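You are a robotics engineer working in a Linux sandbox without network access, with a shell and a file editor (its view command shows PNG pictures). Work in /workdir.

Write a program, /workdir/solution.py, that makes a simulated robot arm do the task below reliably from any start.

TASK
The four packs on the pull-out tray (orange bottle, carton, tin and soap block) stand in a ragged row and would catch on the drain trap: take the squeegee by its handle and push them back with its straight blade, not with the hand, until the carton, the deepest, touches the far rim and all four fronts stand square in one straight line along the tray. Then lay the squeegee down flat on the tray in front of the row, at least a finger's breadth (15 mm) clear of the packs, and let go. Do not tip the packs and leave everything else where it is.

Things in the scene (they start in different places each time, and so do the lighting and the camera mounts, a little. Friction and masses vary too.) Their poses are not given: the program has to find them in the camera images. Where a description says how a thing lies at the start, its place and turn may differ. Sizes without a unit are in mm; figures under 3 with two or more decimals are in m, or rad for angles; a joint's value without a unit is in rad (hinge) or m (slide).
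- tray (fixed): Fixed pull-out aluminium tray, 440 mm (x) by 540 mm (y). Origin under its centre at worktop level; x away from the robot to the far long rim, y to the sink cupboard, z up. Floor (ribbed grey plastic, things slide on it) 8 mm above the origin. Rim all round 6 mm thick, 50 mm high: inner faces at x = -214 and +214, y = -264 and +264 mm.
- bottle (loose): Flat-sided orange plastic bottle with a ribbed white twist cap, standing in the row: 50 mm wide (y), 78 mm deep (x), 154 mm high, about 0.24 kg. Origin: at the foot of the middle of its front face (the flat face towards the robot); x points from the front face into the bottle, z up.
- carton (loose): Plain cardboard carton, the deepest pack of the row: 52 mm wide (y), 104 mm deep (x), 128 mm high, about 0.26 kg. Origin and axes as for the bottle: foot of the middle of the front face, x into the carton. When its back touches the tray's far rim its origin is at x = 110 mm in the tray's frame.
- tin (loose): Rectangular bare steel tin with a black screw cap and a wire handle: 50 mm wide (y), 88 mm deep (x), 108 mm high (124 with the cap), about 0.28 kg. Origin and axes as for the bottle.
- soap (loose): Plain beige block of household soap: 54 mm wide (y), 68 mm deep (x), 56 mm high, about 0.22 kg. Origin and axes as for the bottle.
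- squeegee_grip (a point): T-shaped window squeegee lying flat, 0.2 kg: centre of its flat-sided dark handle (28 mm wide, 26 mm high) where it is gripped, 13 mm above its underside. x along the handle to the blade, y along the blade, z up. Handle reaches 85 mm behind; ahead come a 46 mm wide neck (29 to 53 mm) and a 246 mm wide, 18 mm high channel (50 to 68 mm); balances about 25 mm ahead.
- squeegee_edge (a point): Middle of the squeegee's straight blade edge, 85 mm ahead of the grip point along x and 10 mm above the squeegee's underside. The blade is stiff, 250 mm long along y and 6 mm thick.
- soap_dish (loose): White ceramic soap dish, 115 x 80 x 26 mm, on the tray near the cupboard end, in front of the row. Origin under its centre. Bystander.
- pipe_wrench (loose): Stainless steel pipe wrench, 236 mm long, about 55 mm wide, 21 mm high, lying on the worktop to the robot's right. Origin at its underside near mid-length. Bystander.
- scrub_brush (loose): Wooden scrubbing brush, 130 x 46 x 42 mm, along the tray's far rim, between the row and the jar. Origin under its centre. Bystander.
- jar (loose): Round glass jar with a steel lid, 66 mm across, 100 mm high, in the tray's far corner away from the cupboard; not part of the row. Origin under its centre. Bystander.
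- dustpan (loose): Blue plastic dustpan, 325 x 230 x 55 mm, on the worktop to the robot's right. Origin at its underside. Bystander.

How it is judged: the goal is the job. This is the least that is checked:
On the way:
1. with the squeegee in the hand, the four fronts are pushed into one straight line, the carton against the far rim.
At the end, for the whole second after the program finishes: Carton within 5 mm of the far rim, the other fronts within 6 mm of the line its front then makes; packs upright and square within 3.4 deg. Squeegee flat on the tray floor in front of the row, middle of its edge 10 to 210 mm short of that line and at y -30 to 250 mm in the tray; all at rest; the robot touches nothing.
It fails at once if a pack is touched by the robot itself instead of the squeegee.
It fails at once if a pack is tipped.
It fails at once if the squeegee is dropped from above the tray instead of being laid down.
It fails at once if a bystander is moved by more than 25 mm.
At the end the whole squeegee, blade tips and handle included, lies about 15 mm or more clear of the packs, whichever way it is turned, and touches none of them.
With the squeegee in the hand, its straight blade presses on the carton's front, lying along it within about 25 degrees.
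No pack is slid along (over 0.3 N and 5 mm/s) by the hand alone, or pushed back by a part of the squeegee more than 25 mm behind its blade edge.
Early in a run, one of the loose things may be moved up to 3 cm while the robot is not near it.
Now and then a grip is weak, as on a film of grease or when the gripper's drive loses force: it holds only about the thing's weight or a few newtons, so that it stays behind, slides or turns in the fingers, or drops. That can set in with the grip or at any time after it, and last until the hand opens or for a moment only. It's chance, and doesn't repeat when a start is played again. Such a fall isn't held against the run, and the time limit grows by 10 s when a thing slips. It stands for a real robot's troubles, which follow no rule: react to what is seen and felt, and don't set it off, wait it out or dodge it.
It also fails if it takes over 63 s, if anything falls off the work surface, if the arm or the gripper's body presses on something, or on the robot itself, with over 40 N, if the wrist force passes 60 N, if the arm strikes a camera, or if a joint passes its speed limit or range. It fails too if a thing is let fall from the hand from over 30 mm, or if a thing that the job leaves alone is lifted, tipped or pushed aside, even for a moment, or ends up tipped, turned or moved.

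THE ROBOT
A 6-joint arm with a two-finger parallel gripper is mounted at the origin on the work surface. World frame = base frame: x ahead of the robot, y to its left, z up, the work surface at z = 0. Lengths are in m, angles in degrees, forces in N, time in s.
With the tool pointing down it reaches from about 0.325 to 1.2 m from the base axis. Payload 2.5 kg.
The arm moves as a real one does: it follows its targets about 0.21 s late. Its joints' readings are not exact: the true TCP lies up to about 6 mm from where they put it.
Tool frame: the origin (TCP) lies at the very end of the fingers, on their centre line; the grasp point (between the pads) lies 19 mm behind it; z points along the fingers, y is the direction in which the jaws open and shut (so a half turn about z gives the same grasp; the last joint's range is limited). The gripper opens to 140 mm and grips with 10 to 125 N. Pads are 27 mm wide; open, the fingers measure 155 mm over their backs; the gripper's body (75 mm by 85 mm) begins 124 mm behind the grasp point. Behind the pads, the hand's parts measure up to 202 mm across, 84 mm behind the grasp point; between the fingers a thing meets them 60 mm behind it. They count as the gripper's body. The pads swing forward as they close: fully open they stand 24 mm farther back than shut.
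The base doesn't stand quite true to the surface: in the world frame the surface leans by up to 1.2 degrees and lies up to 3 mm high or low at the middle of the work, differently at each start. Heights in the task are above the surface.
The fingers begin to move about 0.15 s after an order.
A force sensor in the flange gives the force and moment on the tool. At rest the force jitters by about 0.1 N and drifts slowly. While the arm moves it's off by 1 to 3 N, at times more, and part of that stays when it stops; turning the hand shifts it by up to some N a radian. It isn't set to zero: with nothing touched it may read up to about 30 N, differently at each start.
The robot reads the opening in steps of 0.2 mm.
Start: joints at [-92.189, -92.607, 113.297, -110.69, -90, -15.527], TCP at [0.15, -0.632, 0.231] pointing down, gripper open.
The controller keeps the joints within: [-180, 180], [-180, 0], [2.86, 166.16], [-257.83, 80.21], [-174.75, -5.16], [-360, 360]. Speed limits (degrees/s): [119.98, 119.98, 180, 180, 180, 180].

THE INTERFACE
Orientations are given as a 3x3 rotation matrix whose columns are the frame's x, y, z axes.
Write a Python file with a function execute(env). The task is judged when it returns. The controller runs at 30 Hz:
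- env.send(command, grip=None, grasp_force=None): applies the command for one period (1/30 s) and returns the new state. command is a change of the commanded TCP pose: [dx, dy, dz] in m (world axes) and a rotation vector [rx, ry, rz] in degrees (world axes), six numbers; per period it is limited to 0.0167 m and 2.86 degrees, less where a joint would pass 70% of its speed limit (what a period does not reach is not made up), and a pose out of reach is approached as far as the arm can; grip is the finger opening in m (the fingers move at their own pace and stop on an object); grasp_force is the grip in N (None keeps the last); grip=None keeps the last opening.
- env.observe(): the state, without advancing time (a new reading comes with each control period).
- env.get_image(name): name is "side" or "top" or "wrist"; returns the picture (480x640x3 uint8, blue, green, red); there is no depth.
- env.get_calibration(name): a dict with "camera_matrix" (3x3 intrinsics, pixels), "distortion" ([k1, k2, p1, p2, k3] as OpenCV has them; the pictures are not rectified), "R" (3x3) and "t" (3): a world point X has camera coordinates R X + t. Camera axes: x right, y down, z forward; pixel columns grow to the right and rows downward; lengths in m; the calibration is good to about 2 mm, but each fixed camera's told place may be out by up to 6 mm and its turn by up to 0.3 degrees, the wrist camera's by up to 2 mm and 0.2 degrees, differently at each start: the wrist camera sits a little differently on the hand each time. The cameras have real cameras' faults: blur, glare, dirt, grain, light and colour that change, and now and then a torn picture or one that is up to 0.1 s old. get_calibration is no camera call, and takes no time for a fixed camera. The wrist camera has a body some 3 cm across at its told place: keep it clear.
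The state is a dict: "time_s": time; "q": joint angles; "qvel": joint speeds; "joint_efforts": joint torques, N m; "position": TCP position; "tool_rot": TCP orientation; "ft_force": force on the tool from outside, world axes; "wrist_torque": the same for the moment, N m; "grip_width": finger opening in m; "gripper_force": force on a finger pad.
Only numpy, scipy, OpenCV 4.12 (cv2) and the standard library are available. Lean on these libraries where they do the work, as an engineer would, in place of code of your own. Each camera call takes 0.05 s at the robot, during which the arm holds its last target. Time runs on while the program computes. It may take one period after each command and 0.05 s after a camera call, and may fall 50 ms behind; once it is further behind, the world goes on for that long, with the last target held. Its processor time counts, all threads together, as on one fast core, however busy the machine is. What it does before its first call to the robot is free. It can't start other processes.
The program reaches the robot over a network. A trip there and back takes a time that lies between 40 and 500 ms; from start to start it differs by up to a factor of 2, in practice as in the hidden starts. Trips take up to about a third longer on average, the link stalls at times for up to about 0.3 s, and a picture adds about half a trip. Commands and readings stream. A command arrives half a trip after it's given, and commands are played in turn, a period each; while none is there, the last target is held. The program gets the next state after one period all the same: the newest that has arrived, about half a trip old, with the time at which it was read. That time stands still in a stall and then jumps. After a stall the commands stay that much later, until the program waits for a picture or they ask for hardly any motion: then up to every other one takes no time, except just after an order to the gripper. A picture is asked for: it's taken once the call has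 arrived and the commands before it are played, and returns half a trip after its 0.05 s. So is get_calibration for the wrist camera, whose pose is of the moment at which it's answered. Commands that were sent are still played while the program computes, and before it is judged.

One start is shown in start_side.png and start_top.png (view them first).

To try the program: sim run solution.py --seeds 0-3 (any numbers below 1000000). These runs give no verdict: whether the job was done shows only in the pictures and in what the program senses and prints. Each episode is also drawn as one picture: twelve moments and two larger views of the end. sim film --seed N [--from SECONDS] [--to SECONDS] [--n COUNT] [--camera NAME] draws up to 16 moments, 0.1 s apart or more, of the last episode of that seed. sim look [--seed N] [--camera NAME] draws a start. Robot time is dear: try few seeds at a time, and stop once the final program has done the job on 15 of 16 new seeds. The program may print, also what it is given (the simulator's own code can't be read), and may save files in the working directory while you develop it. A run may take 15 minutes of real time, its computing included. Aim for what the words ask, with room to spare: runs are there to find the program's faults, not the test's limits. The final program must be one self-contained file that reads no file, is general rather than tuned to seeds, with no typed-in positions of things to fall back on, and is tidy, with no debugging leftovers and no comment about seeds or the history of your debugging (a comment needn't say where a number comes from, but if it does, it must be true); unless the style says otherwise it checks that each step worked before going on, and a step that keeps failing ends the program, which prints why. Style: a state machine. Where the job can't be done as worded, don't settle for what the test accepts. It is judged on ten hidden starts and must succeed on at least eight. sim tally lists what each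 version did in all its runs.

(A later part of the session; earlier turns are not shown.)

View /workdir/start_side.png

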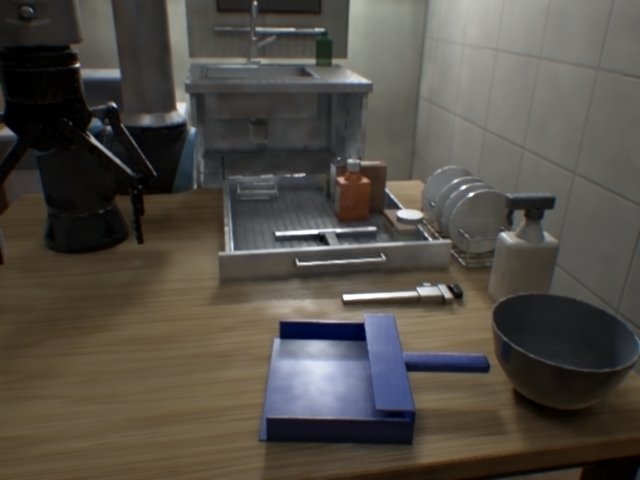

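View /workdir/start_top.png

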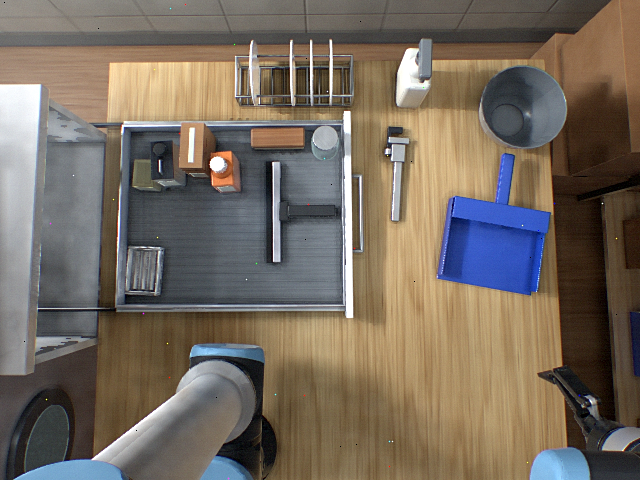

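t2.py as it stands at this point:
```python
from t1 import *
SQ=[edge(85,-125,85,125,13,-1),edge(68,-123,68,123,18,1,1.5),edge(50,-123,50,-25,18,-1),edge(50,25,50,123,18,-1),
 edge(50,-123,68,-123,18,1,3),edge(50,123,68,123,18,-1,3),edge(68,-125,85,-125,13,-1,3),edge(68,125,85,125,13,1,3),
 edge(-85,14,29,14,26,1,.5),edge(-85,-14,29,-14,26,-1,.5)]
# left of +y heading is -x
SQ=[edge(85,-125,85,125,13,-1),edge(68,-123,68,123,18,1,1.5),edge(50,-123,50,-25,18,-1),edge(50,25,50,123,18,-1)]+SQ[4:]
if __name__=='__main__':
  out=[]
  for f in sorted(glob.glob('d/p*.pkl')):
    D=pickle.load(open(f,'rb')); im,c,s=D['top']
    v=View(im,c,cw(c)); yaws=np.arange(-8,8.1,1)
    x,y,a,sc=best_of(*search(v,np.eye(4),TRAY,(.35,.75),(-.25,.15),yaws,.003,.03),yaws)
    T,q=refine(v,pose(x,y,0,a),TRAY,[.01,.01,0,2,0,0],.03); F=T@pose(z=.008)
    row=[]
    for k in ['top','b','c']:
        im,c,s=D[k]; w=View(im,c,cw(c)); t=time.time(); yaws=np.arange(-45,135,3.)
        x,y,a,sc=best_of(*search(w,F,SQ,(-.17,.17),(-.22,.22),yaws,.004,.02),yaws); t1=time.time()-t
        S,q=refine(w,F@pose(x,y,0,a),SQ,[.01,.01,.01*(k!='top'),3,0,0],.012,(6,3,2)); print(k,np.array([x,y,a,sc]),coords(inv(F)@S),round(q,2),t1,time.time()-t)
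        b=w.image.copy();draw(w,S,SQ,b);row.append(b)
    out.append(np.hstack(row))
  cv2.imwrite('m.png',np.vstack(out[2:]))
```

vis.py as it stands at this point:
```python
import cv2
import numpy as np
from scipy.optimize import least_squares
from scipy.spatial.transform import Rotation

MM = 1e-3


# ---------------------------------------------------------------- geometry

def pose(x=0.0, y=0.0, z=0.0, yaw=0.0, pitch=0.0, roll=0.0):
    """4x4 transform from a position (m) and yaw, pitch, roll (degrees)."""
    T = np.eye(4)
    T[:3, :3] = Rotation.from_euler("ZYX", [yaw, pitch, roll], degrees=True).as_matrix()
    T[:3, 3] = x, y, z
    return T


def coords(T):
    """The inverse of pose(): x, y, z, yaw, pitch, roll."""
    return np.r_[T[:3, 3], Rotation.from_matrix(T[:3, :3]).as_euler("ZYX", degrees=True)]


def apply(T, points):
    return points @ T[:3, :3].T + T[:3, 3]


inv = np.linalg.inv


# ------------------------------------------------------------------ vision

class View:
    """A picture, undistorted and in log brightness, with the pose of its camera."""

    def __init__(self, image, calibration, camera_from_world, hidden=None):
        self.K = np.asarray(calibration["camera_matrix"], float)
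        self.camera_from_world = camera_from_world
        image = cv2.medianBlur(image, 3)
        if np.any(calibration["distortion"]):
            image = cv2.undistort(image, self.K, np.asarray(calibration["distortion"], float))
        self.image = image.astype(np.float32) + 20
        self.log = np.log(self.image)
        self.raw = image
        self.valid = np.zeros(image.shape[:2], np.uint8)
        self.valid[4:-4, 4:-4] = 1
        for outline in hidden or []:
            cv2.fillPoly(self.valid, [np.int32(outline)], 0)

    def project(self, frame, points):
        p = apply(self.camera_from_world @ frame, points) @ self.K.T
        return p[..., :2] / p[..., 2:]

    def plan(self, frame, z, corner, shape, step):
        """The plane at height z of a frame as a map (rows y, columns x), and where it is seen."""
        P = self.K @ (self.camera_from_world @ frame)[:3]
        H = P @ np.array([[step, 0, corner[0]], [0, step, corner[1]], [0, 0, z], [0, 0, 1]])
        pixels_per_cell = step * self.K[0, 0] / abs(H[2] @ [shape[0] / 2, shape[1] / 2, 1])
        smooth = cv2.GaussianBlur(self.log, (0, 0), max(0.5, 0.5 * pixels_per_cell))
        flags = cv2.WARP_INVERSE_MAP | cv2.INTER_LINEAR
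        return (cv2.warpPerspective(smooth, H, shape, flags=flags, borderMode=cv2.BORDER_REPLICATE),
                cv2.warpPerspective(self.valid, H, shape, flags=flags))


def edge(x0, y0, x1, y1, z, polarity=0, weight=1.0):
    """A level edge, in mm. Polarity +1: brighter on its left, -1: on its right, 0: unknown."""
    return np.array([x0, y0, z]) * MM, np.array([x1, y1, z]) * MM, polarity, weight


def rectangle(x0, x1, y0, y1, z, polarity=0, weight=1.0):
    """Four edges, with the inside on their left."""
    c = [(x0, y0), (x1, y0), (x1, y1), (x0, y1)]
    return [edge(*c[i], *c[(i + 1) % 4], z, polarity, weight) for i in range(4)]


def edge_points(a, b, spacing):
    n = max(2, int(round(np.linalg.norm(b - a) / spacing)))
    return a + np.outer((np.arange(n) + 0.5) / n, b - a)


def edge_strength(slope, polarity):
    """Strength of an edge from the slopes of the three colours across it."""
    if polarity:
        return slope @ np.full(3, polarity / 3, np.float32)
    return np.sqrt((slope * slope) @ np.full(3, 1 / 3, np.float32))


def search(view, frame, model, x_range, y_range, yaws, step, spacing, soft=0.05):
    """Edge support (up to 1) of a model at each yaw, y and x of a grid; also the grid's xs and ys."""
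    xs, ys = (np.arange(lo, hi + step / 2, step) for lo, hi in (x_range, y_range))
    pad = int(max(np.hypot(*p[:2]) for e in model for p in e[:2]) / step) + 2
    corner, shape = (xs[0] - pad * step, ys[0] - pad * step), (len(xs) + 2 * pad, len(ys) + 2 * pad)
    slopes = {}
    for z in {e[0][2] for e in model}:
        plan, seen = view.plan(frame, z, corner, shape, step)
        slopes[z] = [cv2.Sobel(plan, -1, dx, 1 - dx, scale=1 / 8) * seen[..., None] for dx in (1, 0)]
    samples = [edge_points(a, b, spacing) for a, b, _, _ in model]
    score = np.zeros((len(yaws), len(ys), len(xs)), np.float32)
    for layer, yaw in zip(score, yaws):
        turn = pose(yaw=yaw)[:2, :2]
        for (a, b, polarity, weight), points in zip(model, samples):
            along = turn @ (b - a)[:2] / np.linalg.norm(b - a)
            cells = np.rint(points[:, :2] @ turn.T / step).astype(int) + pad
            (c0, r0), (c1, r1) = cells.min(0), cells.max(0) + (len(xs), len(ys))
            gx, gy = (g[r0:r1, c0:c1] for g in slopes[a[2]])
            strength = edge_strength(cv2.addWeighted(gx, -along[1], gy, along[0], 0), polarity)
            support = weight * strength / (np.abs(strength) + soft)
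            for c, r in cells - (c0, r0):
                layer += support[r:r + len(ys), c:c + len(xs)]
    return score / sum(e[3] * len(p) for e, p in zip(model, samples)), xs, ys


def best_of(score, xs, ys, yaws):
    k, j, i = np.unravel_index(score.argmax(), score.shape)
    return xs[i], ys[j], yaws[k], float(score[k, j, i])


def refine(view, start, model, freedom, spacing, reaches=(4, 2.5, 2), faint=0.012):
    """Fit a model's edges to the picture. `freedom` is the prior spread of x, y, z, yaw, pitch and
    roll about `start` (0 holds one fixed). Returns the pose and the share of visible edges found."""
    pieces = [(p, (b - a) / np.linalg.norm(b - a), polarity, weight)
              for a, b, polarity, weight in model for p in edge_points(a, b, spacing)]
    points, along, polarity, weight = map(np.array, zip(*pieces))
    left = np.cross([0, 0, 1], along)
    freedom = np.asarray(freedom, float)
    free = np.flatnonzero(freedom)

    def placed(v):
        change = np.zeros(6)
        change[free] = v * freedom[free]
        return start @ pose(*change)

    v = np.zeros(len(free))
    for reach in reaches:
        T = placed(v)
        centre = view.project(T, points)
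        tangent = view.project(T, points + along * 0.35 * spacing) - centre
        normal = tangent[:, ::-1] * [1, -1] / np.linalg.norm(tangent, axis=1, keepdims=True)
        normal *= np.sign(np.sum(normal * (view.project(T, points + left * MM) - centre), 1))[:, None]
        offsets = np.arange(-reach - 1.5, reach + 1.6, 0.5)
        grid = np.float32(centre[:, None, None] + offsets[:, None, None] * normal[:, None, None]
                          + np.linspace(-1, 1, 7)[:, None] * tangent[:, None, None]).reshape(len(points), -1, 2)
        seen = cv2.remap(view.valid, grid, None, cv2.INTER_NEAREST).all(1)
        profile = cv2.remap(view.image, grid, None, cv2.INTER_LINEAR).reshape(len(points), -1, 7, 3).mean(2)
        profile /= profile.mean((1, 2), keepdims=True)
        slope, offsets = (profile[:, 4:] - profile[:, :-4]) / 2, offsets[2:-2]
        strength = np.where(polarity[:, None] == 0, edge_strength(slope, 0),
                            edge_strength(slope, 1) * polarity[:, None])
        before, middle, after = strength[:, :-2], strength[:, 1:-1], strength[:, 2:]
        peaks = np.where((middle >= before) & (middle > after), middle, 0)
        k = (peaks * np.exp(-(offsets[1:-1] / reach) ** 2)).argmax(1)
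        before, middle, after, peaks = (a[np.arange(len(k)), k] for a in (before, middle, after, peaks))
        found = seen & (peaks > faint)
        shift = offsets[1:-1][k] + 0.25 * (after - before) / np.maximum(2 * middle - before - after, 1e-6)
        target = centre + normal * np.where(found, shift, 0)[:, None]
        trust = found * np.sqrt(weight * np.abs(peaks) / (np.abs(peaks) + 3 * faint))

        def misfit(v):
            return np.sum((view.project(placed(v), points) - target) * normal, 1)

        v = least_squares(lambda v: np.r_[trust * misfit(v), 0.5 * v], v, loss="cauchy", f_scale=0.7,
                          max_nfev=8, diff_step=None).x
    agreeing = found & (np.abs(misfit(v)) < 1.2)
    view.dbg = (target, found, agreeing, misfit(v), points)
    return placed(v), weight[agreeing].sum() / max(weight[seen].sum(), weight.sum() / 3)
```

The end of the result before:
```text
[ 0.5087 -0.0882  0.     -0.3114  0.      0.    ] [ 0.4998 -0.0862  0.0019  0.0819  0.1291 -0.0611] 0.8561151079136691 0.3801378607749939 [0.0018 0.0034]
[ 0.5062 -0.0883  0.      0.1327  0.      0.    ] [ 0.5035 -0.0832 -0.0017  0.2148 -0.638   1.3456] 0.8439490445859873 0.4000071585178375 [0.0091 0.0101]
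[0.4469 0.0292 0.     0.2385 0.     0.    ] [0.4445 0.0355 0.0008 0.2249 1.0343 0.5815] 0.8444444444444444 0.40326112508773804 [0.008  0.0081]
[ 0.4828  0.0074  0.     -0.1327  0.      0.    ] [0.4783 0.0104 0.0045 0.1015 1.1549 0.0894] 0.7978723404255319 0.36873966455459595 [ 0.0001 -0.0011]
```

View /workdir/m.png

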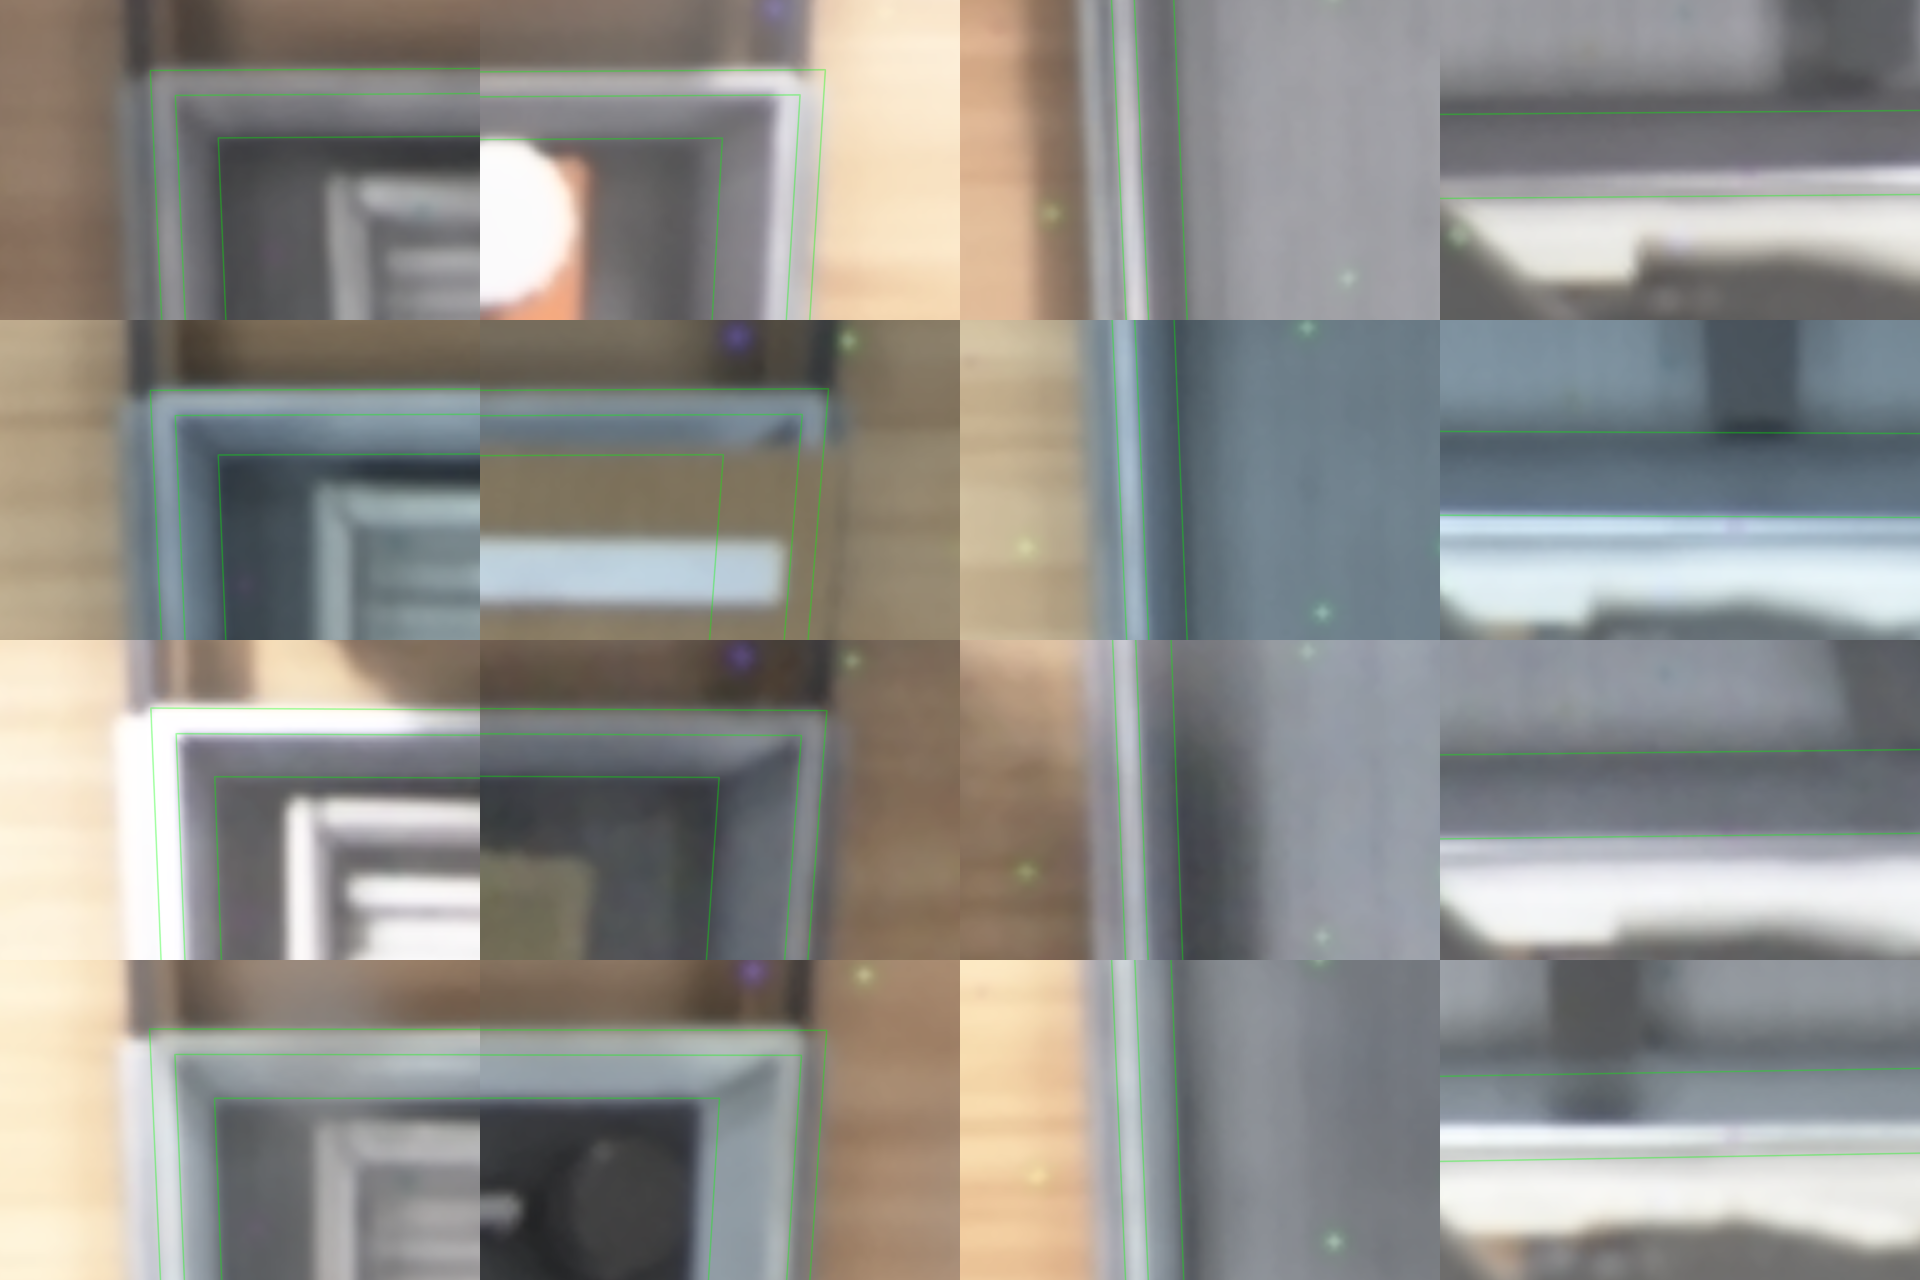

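```bash
cd /workdir; python3 - <<'E'
s=open('vis.py').read()
s=s.replace("""    return placed(v), weight[agreeing].sum() / max(weight[seen].sum(), weight.sum() / 3)""","""    return placed(v), support.sum() / max(weight[seen].sum(), weight.sum() / 3)""")
s=s.replace("""    view.dbg""","""    support = trust ** 2 * np.exp(-(misfit(v) / 1.2) ** 2)
    view.dbg""")
open('vis.py','w').write(s)
E
cat > t3.py <<'E'
from t2 import *
HAND=[[(0,345),(100,340),(105,308),(145,308),(188,265),(215,265),(215,335),(195,375),(245,415),(315,448),(470,448),(520,415),(540,385),(482,325),(485,265),(515,265),(590,330),(640,335),(640,480),(0,480)]]
TR=rectangle(-214,214,-264,264,50,-1,1.5)+rectangle(-220,220,-270,270,50,0,.7)[1:]+rectangle(-214,214,-264,264,8,0,.7)+[edge(232,-260,232,260,36),edge(-232,-260,-232,260,36)]
def fit_tray(w,T):
    yaws=np.arange(-1,1.1,.5); R=[]
    for z in (-.009,-.0045,0,.0045,.009):
        F=T@pose(z=z)
        x,y,a,sc=best_of(*search(w,F,TR,(-.02,.02),(-.02,.02),yaws,.002,.04),yaws)
        R.append(refine(w,F@pose(x,y,0,a),TR,[.01,.01,.005,1,1,1],.02,(3,3,2,2)))
    print('  ',[(round(coords(t)[2]*1e3,1),round(q,3)) for t,q in np.array(R,object)])
    return max(R,key=lambda r:r[1])
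def toptray(D):
    im,c,s=D['top']
    v=View(im,c,cw(c)); yaws=np.arange(-8,8.1,1)
    x,y,a,sc=best_of(*search(v,np.eye(4),TRAY,(.35,.75),(-.25,.15),yaws,.003,.03),yaws)
    return refine(v,pose(x,y,0,a),TRAY,[.01,.01,0,2,0,0],.03)[0]
if __name__=='__main__':
  out=[]
  for f in sorted(glob.glob('d/q*.pkl')):
    D=pickle.load(open(f,'rb')); T=toptray(D)
    im,c,s=D['s']; w=View(im,c,cw(c),HAND);t=time.time()
    T2,q=fit_tray(w,T); print(coords(T2),q,apply(inv(T2),np.array(D['touch']))[:,2],time.time()-t)
    refine(w,T2,TR,[.01,.01,.005,1,1,1],.02,(2,))
    tg,fo,ag,mf,P=w.dbg; i=0;o=[]
    for e in TR:
        n=len(edge_points(e[0],e[1],.02)); o.append(np.median(mf[i:i+n][fo[i:i+n]]) if fo[i:i+n].any() else np.nan); i+=n
    print('  ',np.round(o,1))
    for k in ['s','h','g0','g1','g2']:
        im,c,s=D[k]; w=View(im,c,cw(c)); F=T2@pose(z=.008)
        if k=='s':
            yaws=np.arange(45,135,3.);x,y,a,sc=best_of(*search(w,F,SQ,(-.17,.17),(-.22,.22),yaws,.004,.02),yaws);S=F@pose(x,y,0,a)
        S,q=refine(w,S@pose(z=.012*(k=='g2')),SQ,[.01,.01,.02,3,0,0],.008,(12,6,3,2,2) if k!='s' else (4,2,2)); print('    ',k,coords(inv(F)@S),round(q,2), (S[2,3]-s['position'][2]).round(4))
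    w=View(*D['s'][:2],cw(D['s'][1]))
    b=cv2.resize(w.raw,None,fx=5,fy=5,interpolation=cv2.INTER_CUBIC);b0=b.copy();draw(w,T2,TR,b,5)
    b=cv2.addWeighted(b,.4,b0,.6,0)
    cr=lambda p:(lambda u:b[u[1]-160:u[1]+160,u[0]-240:u[0]+240])(np.int32(np.clip(w.project(T2,np.array(p))*5,240,[2900,2230])))
    out.append(np.hstack([cr([-.2,.25,.04]),cr([.2,.25,.04]),cr([-.2,.05,.04]),cr([-.05,-.26,.04])]))
  cv2.imwrite('m.png',np.vstack(out))
E
python3 t3.py | sed 's/np.float64//g'
```

```text
   [((-6.1), (0.52)), ((-6.1), (0.52)), ((-6.1), (0.521)), ((6.7), (0.422)), ((11.1), (0.359))]
[ 0.4978 -0.0842 -0.0061  0.1549  0.3363  0.3223] 0.5210492728820497 [0.0085 0.0108] 0.3535740375518799
   [-0.4 -0.1 -0.2  0.2 -0.4  0.  -0.3  0.3  0.3  0.1 -0.7  0.9 -0.5]
     s [ 0.0048 -0.1574  0.0003 92.3791  0.      0.    ] 0.59 -0.3917
     h [ 0.0043 -0.1591  0.0031 92.2964  0.      0.    ] 0.52 -0.0572
     g0 [ 0.004  -0.1594  0.0031 92.2759  0.      0.    ] 0.42 -0.0068
     g1 [ 0.0029 -0.1595  0.0033 92.2963  0.      0.    ] 0.45 -0.0068
     g2 [ 0.0027 -0.1597  0.0103 92.4447  0.      0.    ] 0.41 -0.0114
   [((-6.1), (0.403)), ((-6.3), (0.395)), ((-1.3), (0.5)), ((-1.2), (0.499)), ((5.6), (0.337))]
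[ 0.5034 -0.0834 -0.0013  0.2142 -0.655   1.5141] 0.500266551325121 [0.0082 0.0097] 0.35785937309265137
   [-0.1 -0.1 -0.2 -0.  -0.3  0.  -0.3 -0.3  0.3  0.  -1.5  1.2 -1. ]
     s [-0.0305 -0.1566  0.0011 90.8234  0.      0.    ] 0.66 -0.3897
     h [-0.0311 -0.1573  0.0018 90.7507  0.      0.    ] 0.6 -0.0608
     g0 [-0.0312 -0.1574  0.0021 90.6621  0.      0.    ] 0.56 -0.0088
     g1 [-0.0326 -0.1576  0.0022 90.6367  0.      0.    ] 0.5 -0.009
     g2 [-0.0341 -0.1571  0.0111 90.7546  0.      0.    ] 0.51 -0.0115
   [((-10.7), (0.399)), ((0.5), (0.42)), ((0.8), (0.481)), ((0.8), (0.482)), ((8.9), (0.307))]
[0.4445 0.0355 0.0008 0.2127 0.8679 0.666 ] 0.48204013069678897 [0.0077 0.0083] 0.3286466598510742
   [-0.  -0.1 -0.4 -0.1 -0.3 -0.  -0.3 -0.5  0.4  0.1  0.8  1.   0.2]
     s [ -0.0051  -0.1625   0.0009 103.9296   0.       0.    ] 0.65 -0.3851
     h [ -0.004   -0.1637  -0.0012 103.8103   0.       0.    ] 0.59 -0.0626
     g0 [ -0.0037  -0.1637  -0.0007 103.7922   0.       0.    ] 0.55 -0.006
     g1 [ -0.0028  -0.1638  -0.0017 103.7875   0.       0.    ] 0.55 -0.0072
     g2 [ -0.0043  -0.1635   0.0111 103.7813   0.       0.    ] 0.56 -0.0059
   [((-3.9), (0.423)), ((-3.9), (0.423)), ((-1.9), (0.206)), ((2.0), (0.292)), ((11.3), (0.354))]
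[ 0.4761  0.0022 -0.0039  0.1105  0.7726  0.3497] 0.4229547037817108 [0.0077 0.0078] 0.35558199882507324
   [ nan -0.1 -0.2 -0.  -0.3  0.1 -0.4 -1.6  0.4 -0.3  0.7  1.  -0.3]
     s [-0.0692 -0.1573 -0.0005 85.8597  0.      0.    ] 0.61 -0.3893
     h [-0.0685 -0.1587  0.0007 86.1529  0.      0.    ] 0.57 -0.0585
     g0 [-0.0687 -0.1587  0.001  86.0628  0.      0.    ] 0.53 -0.006
     g1 [-0.0704 -0.1587  0.0009 85.8991  0.      0.    ] 0.56 -0.0064
     g2 [-0.0712 -0.1582  0.0126 85.9119  0.      0.    ] 0.59 -0.0062
```

```bash
cd /workdir; cat > t4.py <<'E'
from t3 import *
PACK={'bottle':(78,50,120),'carton':(104,52,128),'tin':(88,50,108),'soap':(68,54,56)}
def pm(d,w,h): return rectangle(0,d,-w/2,w/2,h)+[edge(0,-w/2,0,w/2,0)]
out=[];cache={}
for f in sorted(glob.glob('d/q*.pkl'))+sorted(glob.glob('d/p*.pkl')):
    D=pickle.load(open(f,'rb')); T=toptray(D); k='s' if 's' in D else 'a'
    im,c,s=D[k]; w=View(im,c,cw(c),HAND); T2,q=fit_tray(w,T); F=T2@pose(z=.008); cache[f]=(k,F)
    if k=='s': out.append(cv2.resize(w.raw[40:300,385:565],None,fx=2.65,fy=2.65,interpolation=cv2.INTER_CUBIC))
    g=np.median(w.plan(F,0,(-.1,-.05),(30,60),.003)[0].reshape(-1,3),0);print(g)
pickle.dump(cache,open('cache.pkl','wb'))
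cv2.imwrite('m.png',np.hstack(out))
E
python3 t4.py >/dev/null
```

View /workdir/m.png

```text
/workdir/vis.py:145: RuntimeWarning: invalid value encountered in divide
  profile /= profile.mean((1, 2), keepdims=True)
```

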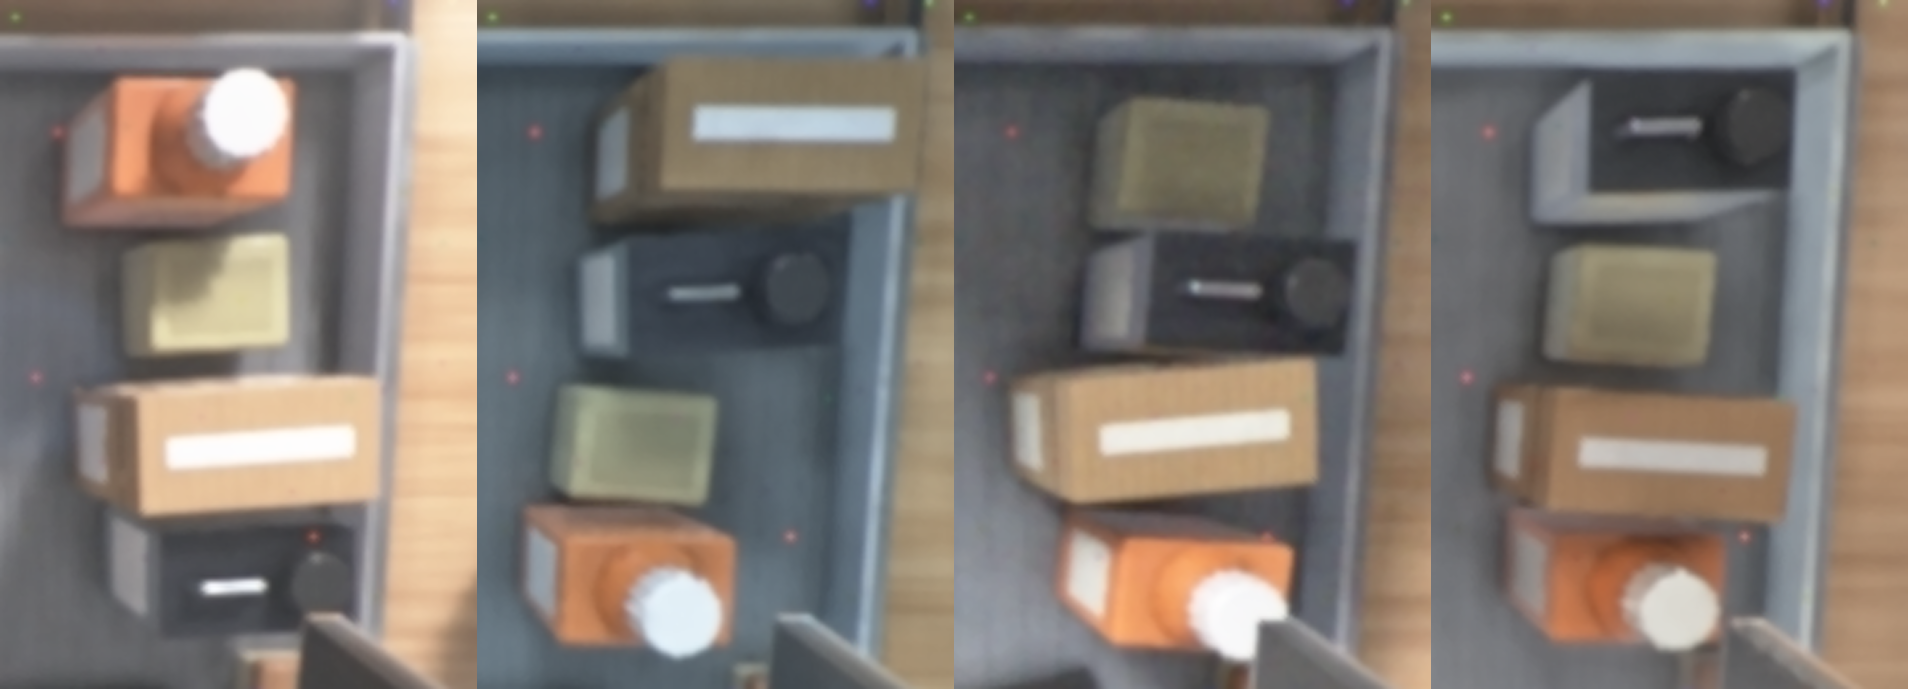

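```bash
cd /workdir; sed -i 's/profile \/= profile.mean((1, 2), keepdims=True)/profile \/= profile.mean((1, 2), keepdims=True) + 1/' vis.py; cat > t5.py <<'E'
from t3 import *
import itertools
def ring(x,r,z,pol,w=1.):
    c=[(x+r*np.cos(a),r*np.sin(a)) for a in np.linspace(0,2*np.pi,9)]
    return [edge(*c[i],*c[i+1],z,pol,w) for i in range(8)]
def box(d,w,h): return rectangle(0,d,-w/2,w/2,h)+[edge(0,-w/2,0,w/2,0)]
PACK={'bottle':(78,50,112,(.5,.3),ring(39,17,154,1,.7)),'carton':(104,52,128,(.22,.3),rectangle(10.5,93.5,-7,7,128,1)),'tin':(88,50,108,(0,0),rectangle(9,37,-2.5,2.5,120,1,2)[::2]),'soap':(68,54,56,(.03,.3),[])}
def find(w,F):
    grey=np.median(w.plan(F,0,(-.15,-.1),(50,60),.004)[0].reshape(-1,3),0)
    yaws=np.arange(-12,12.1,3); step=.002; M={}
    for n,(d,wd,h,col,marks) in PACK.items():
        model=box(d,wd,h)+marks
        sc,xs,ys=search(w,F,model,(-.03,.22-d*MM),(-.03,.245),yaws,step,.012)
        pl=w.plan(F,h*MM,(xs[0]+d*MM/2,ys[0]),(len(xs),len(ys)),step)[0]-grey
        ch=np.dstack([pl[...,2]-pl[...,1],pl[...,1]-pl[...,0]])
        like=np.exp(-np.sum((ch-col)**2,2)/(2*(.1+.2*np.hypot(*col))**2)).astype(np.float32)
        like=cv2.blur(like,(int(d*MM/step),int(wd*MM/step)))
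        M[n]=(sc+.3*like,xs,ys,model)
    return M,yaws,grey
if __name__=='__main__':
  out=[]
  for f,(k,F) in pickle.load(open('cache.pkl','rb')).items():
    D=pickle.load(open(f,'rb')); im,c,s=D[k]; w=View(im,c,cw(c),HAND); t=time.time()
    M,yaws,grey=find(w,F); print(f,time.time()-t)
    b=cv2.resize(w.raw,None,fx=2.4,fy=2.4,interpolation=cv2.INTER_CUBIC)
    for n,(sc,xs,ys,model) in M.items():
        x,y,a,s=best_of(sc,xs,ys,yaws); d,wd,h,col,marks=PACK[n]
        s2=sc[:,np.abs(ys-y)>.03].max()
        P,q=refine(w,F@pose(x,y,0,a),model,[.005,.005,0,4,0,0],.01,(3,2,2)); draw(w,P,model,b,2.4)
        Pz,_=refine(w,P,rectangle(0,d,-wd/2,wd/2,h),[.005,.005,.03,4,0,0],.01,(3,2,2))
        pl=np.median(w.plan(P,h*MM,(0.004,-.02),(int(d/2)-4,20),.002)[0].reshape(-1,3),0)-grey
        print('  %7s'%n,(coords(inv(F)@P)[[0,1,3]]*[1e3,1e3,1]).round(1),'%.2f %.2f q %.2f'%(s,s2,q),'dz %.1f'%(coords(inv(F)@Pz)[2]*1e3),np.diff(pl)[::-1].round(2))
    u=np.int32(w.project(F,np.array([.11,.125,.07]))*2.4); 
    b=cv2.copyMakeBorder(b,400,400,400,400,0)[u[1]+400-320:u[1]+720,u[0]+400-320:u[0]+720]
    out.append(b)
  cv2.imwrite('m.png',np.vstack([np.hstack(out[i:i+3]) for i in (0,3,6)]))
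E
python3 t5.py
```

View /workdir/m.png

```text
d/q18681.pkl 0.11021709442138672
   bottle [ 64.1 208.5   2.4] 0.83 0.50 q 0.39 dz -20.0 [0.33 0.25]
   carton [73.  74.3  3.6] 0.83 0.54 q 0.51 dz -1.5 [0.14 0.21]
      tin [89.9 13.8  1.9] 0.88 0.73 q 0.53 dz 1.3 [-0.01 -0.02]
     soap [ 96.8 145.8   1.8] 0.90 0.69 q 0.43 dz -20.4 [0.05 0.23]
d/q20025.pkl 0.10261130332946777
   bottle [48.7 16.6 -4.7] 0.80 0.49 q 0.37 dz -12.5 [0.41 0.22]
   carton [ 79.3 212.3  -0.7] 0.84 0.56 q 0.43 dz 0.7 [0.19 0.24]
      tin [ 71.5 143.7   3. ] 0.87 0.60 q 0.44 dz 5.6 [ 0.02 -0.03]
     soap [62.7 77.1 -4.2] 0.91 0.63 q 0.53 dz -10.4 [0.1  0.22]
d/q21799.pkl 0.10029721260070801
   bottle [73.4 10.5  1.6] 0.65 0.50 q 0.30 dz -12.6 [0.39 0.39]
   carton [51.3 79.6  5.1] 0.92 0.52 q 0.48 dz 6.4 [0.2  0.27]
      tin [ 88.4 145.4  -3.7] 1.00 0.71 q 0.64 dz 2.8 [ 0.03 -0.01]
     soap [ 90.7 208.5  -4.1] 0.79 0.69 q 0.41 dz -15.9 [0.07 0.22]
d/q22875.pkl 0.09724092483520508
   bottle [63.9 23.1 -1.3] 0.68 0.51 q 0.35 dz 4.6 [0.39 0.33]
   carton [58.7 86.6 -3.7] 0.88 0.51 q 0.50 dz -0.3 [0.22 0.26]
      tin [ 76.2 220.6   1.2] 1.08 0.68 q 0.63 dz 4.9 [-0.  0.]
     soap [ 88.5 151.9  -3.3] 0.86 0.70 q 0.40 dz 12.2 [0.08 0.22]
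d/p18333.pkl 0.10089516639709473
   bottle [ 90.5 143.6   1.1] 0.84 0.56 q 0.36 dz -24.3 [0.26 0.22]
   carton [ 86.3 209.3   2.3] 0.83 0.60 q 0.37 dz -14.8 [0.23 0.23]
      tin [68.9 79.1  4.8] 0.89 0.66 q 0.45 dz -10.6 [-0.02 -0.01]
     soap [56.  14.8 -0.3] 0.90 0.69 q 0.35 dz -27.9 [0.06 0.24]
d/p19484.pkl 0.10136294364929199
   bottle [ 85.7 133.1  -2.3] 0.64 0.49 q 0.28 dz -7.6 [0.38 0.27]
   carton [72.7 -4.   1.5] 0.83 0.47 q 0.46 dz 3.4 [0.17 0.24]
      tin [ 82.1 202.7  -1.2] 0.97 0.58 q 0.34 dz 7.4 [-0.02 -0.03]
     soap [67.2 61.   5.9] 0.70 0.65 q 0.51 dz 12.6 [0.04 0.21]
d/p19539.pkl 0.10146903991699219
   bottle [ 56.3 202.9   1.5] 0.70 0.54 q 0.31 dz -3.0 [0.4  0.25]
   carton [94.4 68.6  3.4] 0.87 0.55 q 0.55 dz -0.9 [0.2  0.26]
      tin [89.4  0.6  5.2] 0.99 0.70 q 0.59 dz -0.6 [-0.04  0.02]
     soap [ 95.8 136.5   5.6] 0.84 0.68 q 0.41 dz -25.9 [0.06 0.23]
d/p19721.pkl 0.10212278366088867
   bottle [69.7  9.3  3.3] 0.90 0.57 q 0.43 dz 9.1 [0.47 0.24]
   carton [ 92.8 144.6   5. ] 0.91 0.56 q 0.53 dz -2.2 [0.18 0.22]
      tin [81.1 75.2  0. ] 0.99 0.68 q 0.59 dz 5.8 [ 0.   -0.04]
     soap [ 80.  205.5  -3.5] 0.77 0.69 q 0.42 dz 5.6 [0.07 0.21]
d/p21580.pkl 0.1070713996887207
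   bottle [ 69.3 202.2   3.8] 0.65 0.47 q 0.25 dz -2.1 [0.26 0.16]
   carton [59.8  3.7  2.3] 0.83 0.47 q 0.55 dz 0.8 [0.18 0.21]
      tin [ 72.5 141.    1.9] 0.76 0.62 q 0.49 dz 11.8 [-0.05 -0.11]
     soap [75.6 73.2 -0.4] 0.80 0.58 q 0.50 dz -5.9 [0.04 0.17]
```

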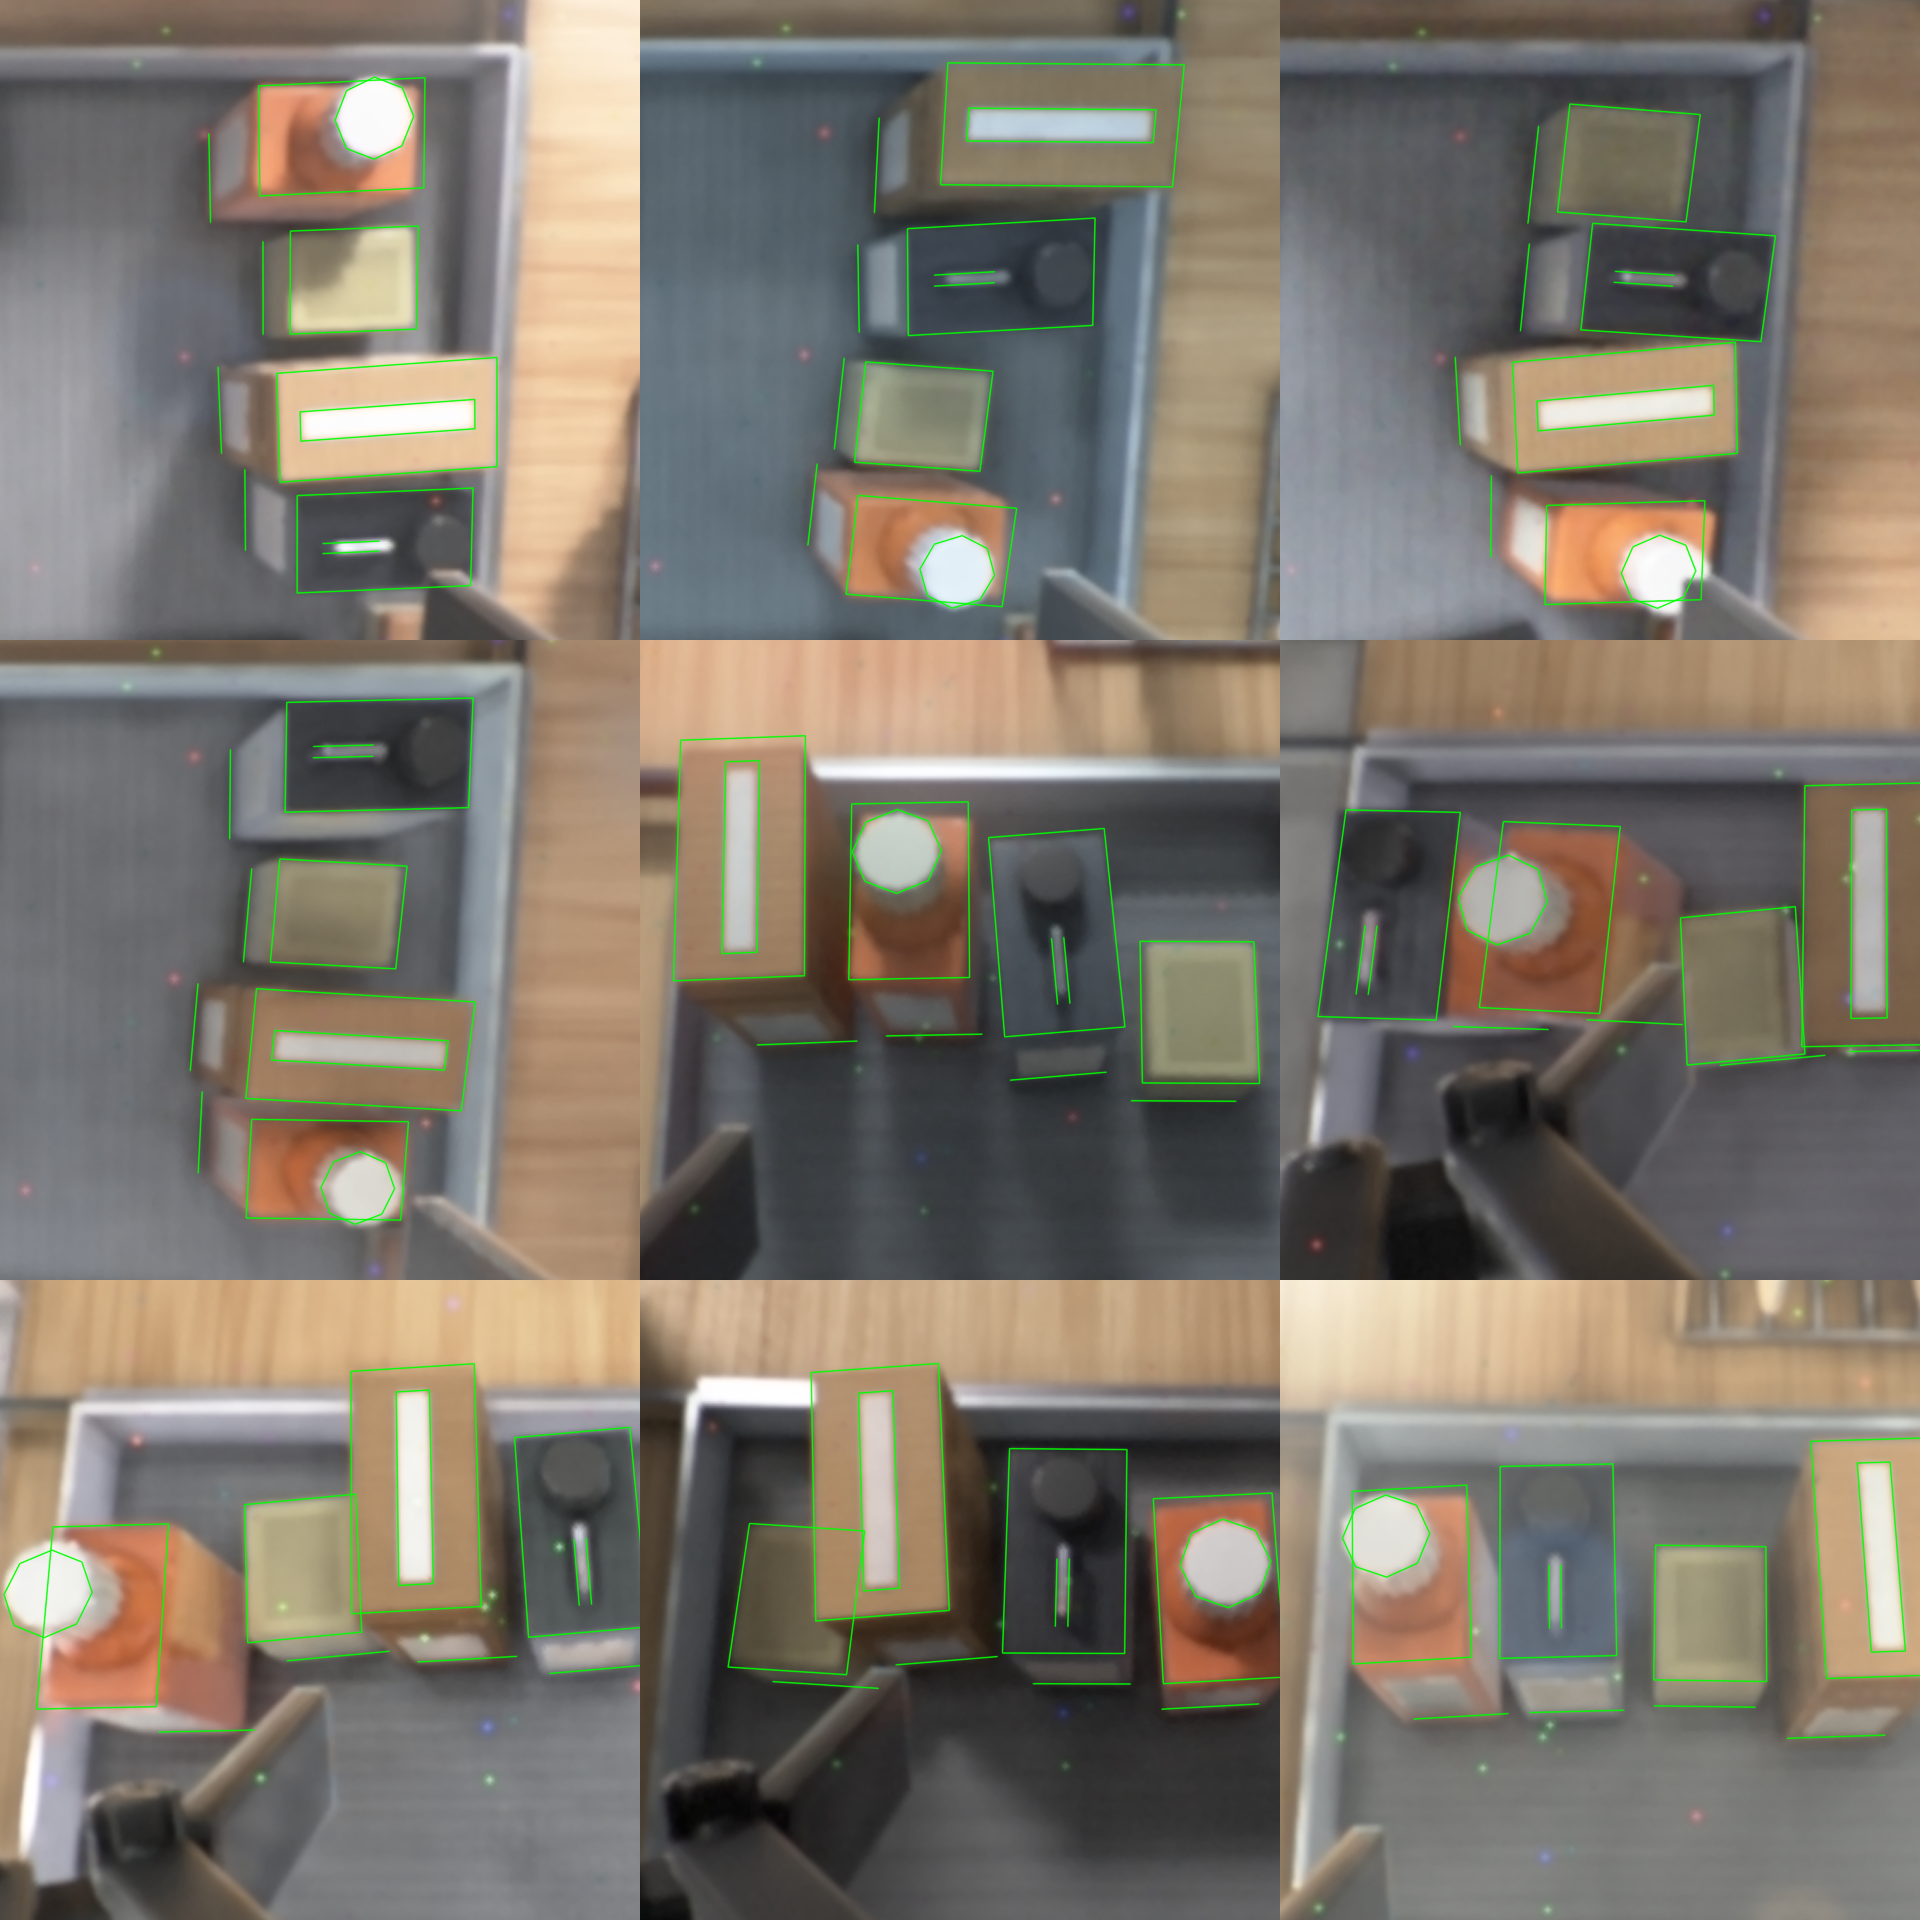

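```bash
cd /workdir; cat > t6.py <<'E'
from t5 import *
V=[]
for f,(k,F) in pickle.load(open('cache.pkl','rb')).items():
    D=pickle.load(open(f,'rb')); im,c,s=D[k]; w=View(im,c,cw(c),HAND); M,yaws,_=find(w,F)
    V.append((w,F,{n:F@pose(*(lambda r:(r[0],r[1],0,r[2]))(best_of(*M[n][:3],yaws))) for n in M}))
def ev(n,model):
    return np.mean([refine(w,P[n],model,[.005,.005,0,4,0,0],.01,(6,3,2,2))[1] for w,F,P in V])
for h in (88,92,96,100,104,108): print('bottle',h,ev('bottle',box(78,50,h)),[round(ev('bottle',box(78,50,h)+ring(39,r,154,1,.7)),3) for r in (16,17,18,19)])
for i in (0,.7,1.5,2.2): print('soap',i,[round(ev('soap',rectangle(i,68-i,-27+i,27-i,h)+[edge(0,-27,0,27,0)]),3) for h in (52,54,56)])
for x0,x1 in [(12,42),(14,44),(16,44)]: print('tin',[round(ev('tin',box(88,50,108)+rectangle(x0,x1,-r,r,z,1,2)[::2]),3) for r in (2,2.5) for z in (116,122)])
out=[]
for w,F,P in V[:4]:
    out.append(np.uint8(np.clip(np.exp(w.plan(F,.026,(-.22,.12),(240,200),.00075)[0])-20,0,255))[::-1])
    out.append(np.uint8(np.clip(np.exp(w.plan(F,.042,(.06,-.2),(240,200),.001)[0])-20,0,255))[::-1])
cv2.imwrite('m.png',cv2.resize(np.vstack([np.hstack(out[::2]),np.hstack(out[1::2])]),None,fx=2,fy=2))
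E
python3 t6.py| sed 's/np.float64//g'
```

View /workdir/m.png

```text
bottle 88 0.3113784250970808 [(0.262), (0.303), (0.294), (0.291)]
bottle 92 0.3345465834065117 [(0.305), (0.311), (0.318), (0.289)]
bottle 96 0.3771203881045581 [(0.364), (0.338), (0.358), (0.333)]
bottle 100 0.3896997830440133 [(0.384), (0.414), (0.372), (0.345)]
bottle 104 0.4084865242653825 [(0.384), (0.406), (0.369), (0.355)]
bottle 108 0.4044231650251561 [(0.368), (0.376), (0.35), (0.362)]
soap 0 [(0.475), (0.456), (0.438)]
soap 0.7 [(0.49), (0.484), (0.467)]
soap 1.5 [(0.472), (0.482), (0.48)]
soap 2.2 [(0.408), (0.43), (0.442)]
tin [(0.509), (0.485), (0.538), (0.508)]
tin [(0.511), (0.485), (0.538), (0.513)]
tin [(0.51), (0.482), (0.537), (0.514)]
```

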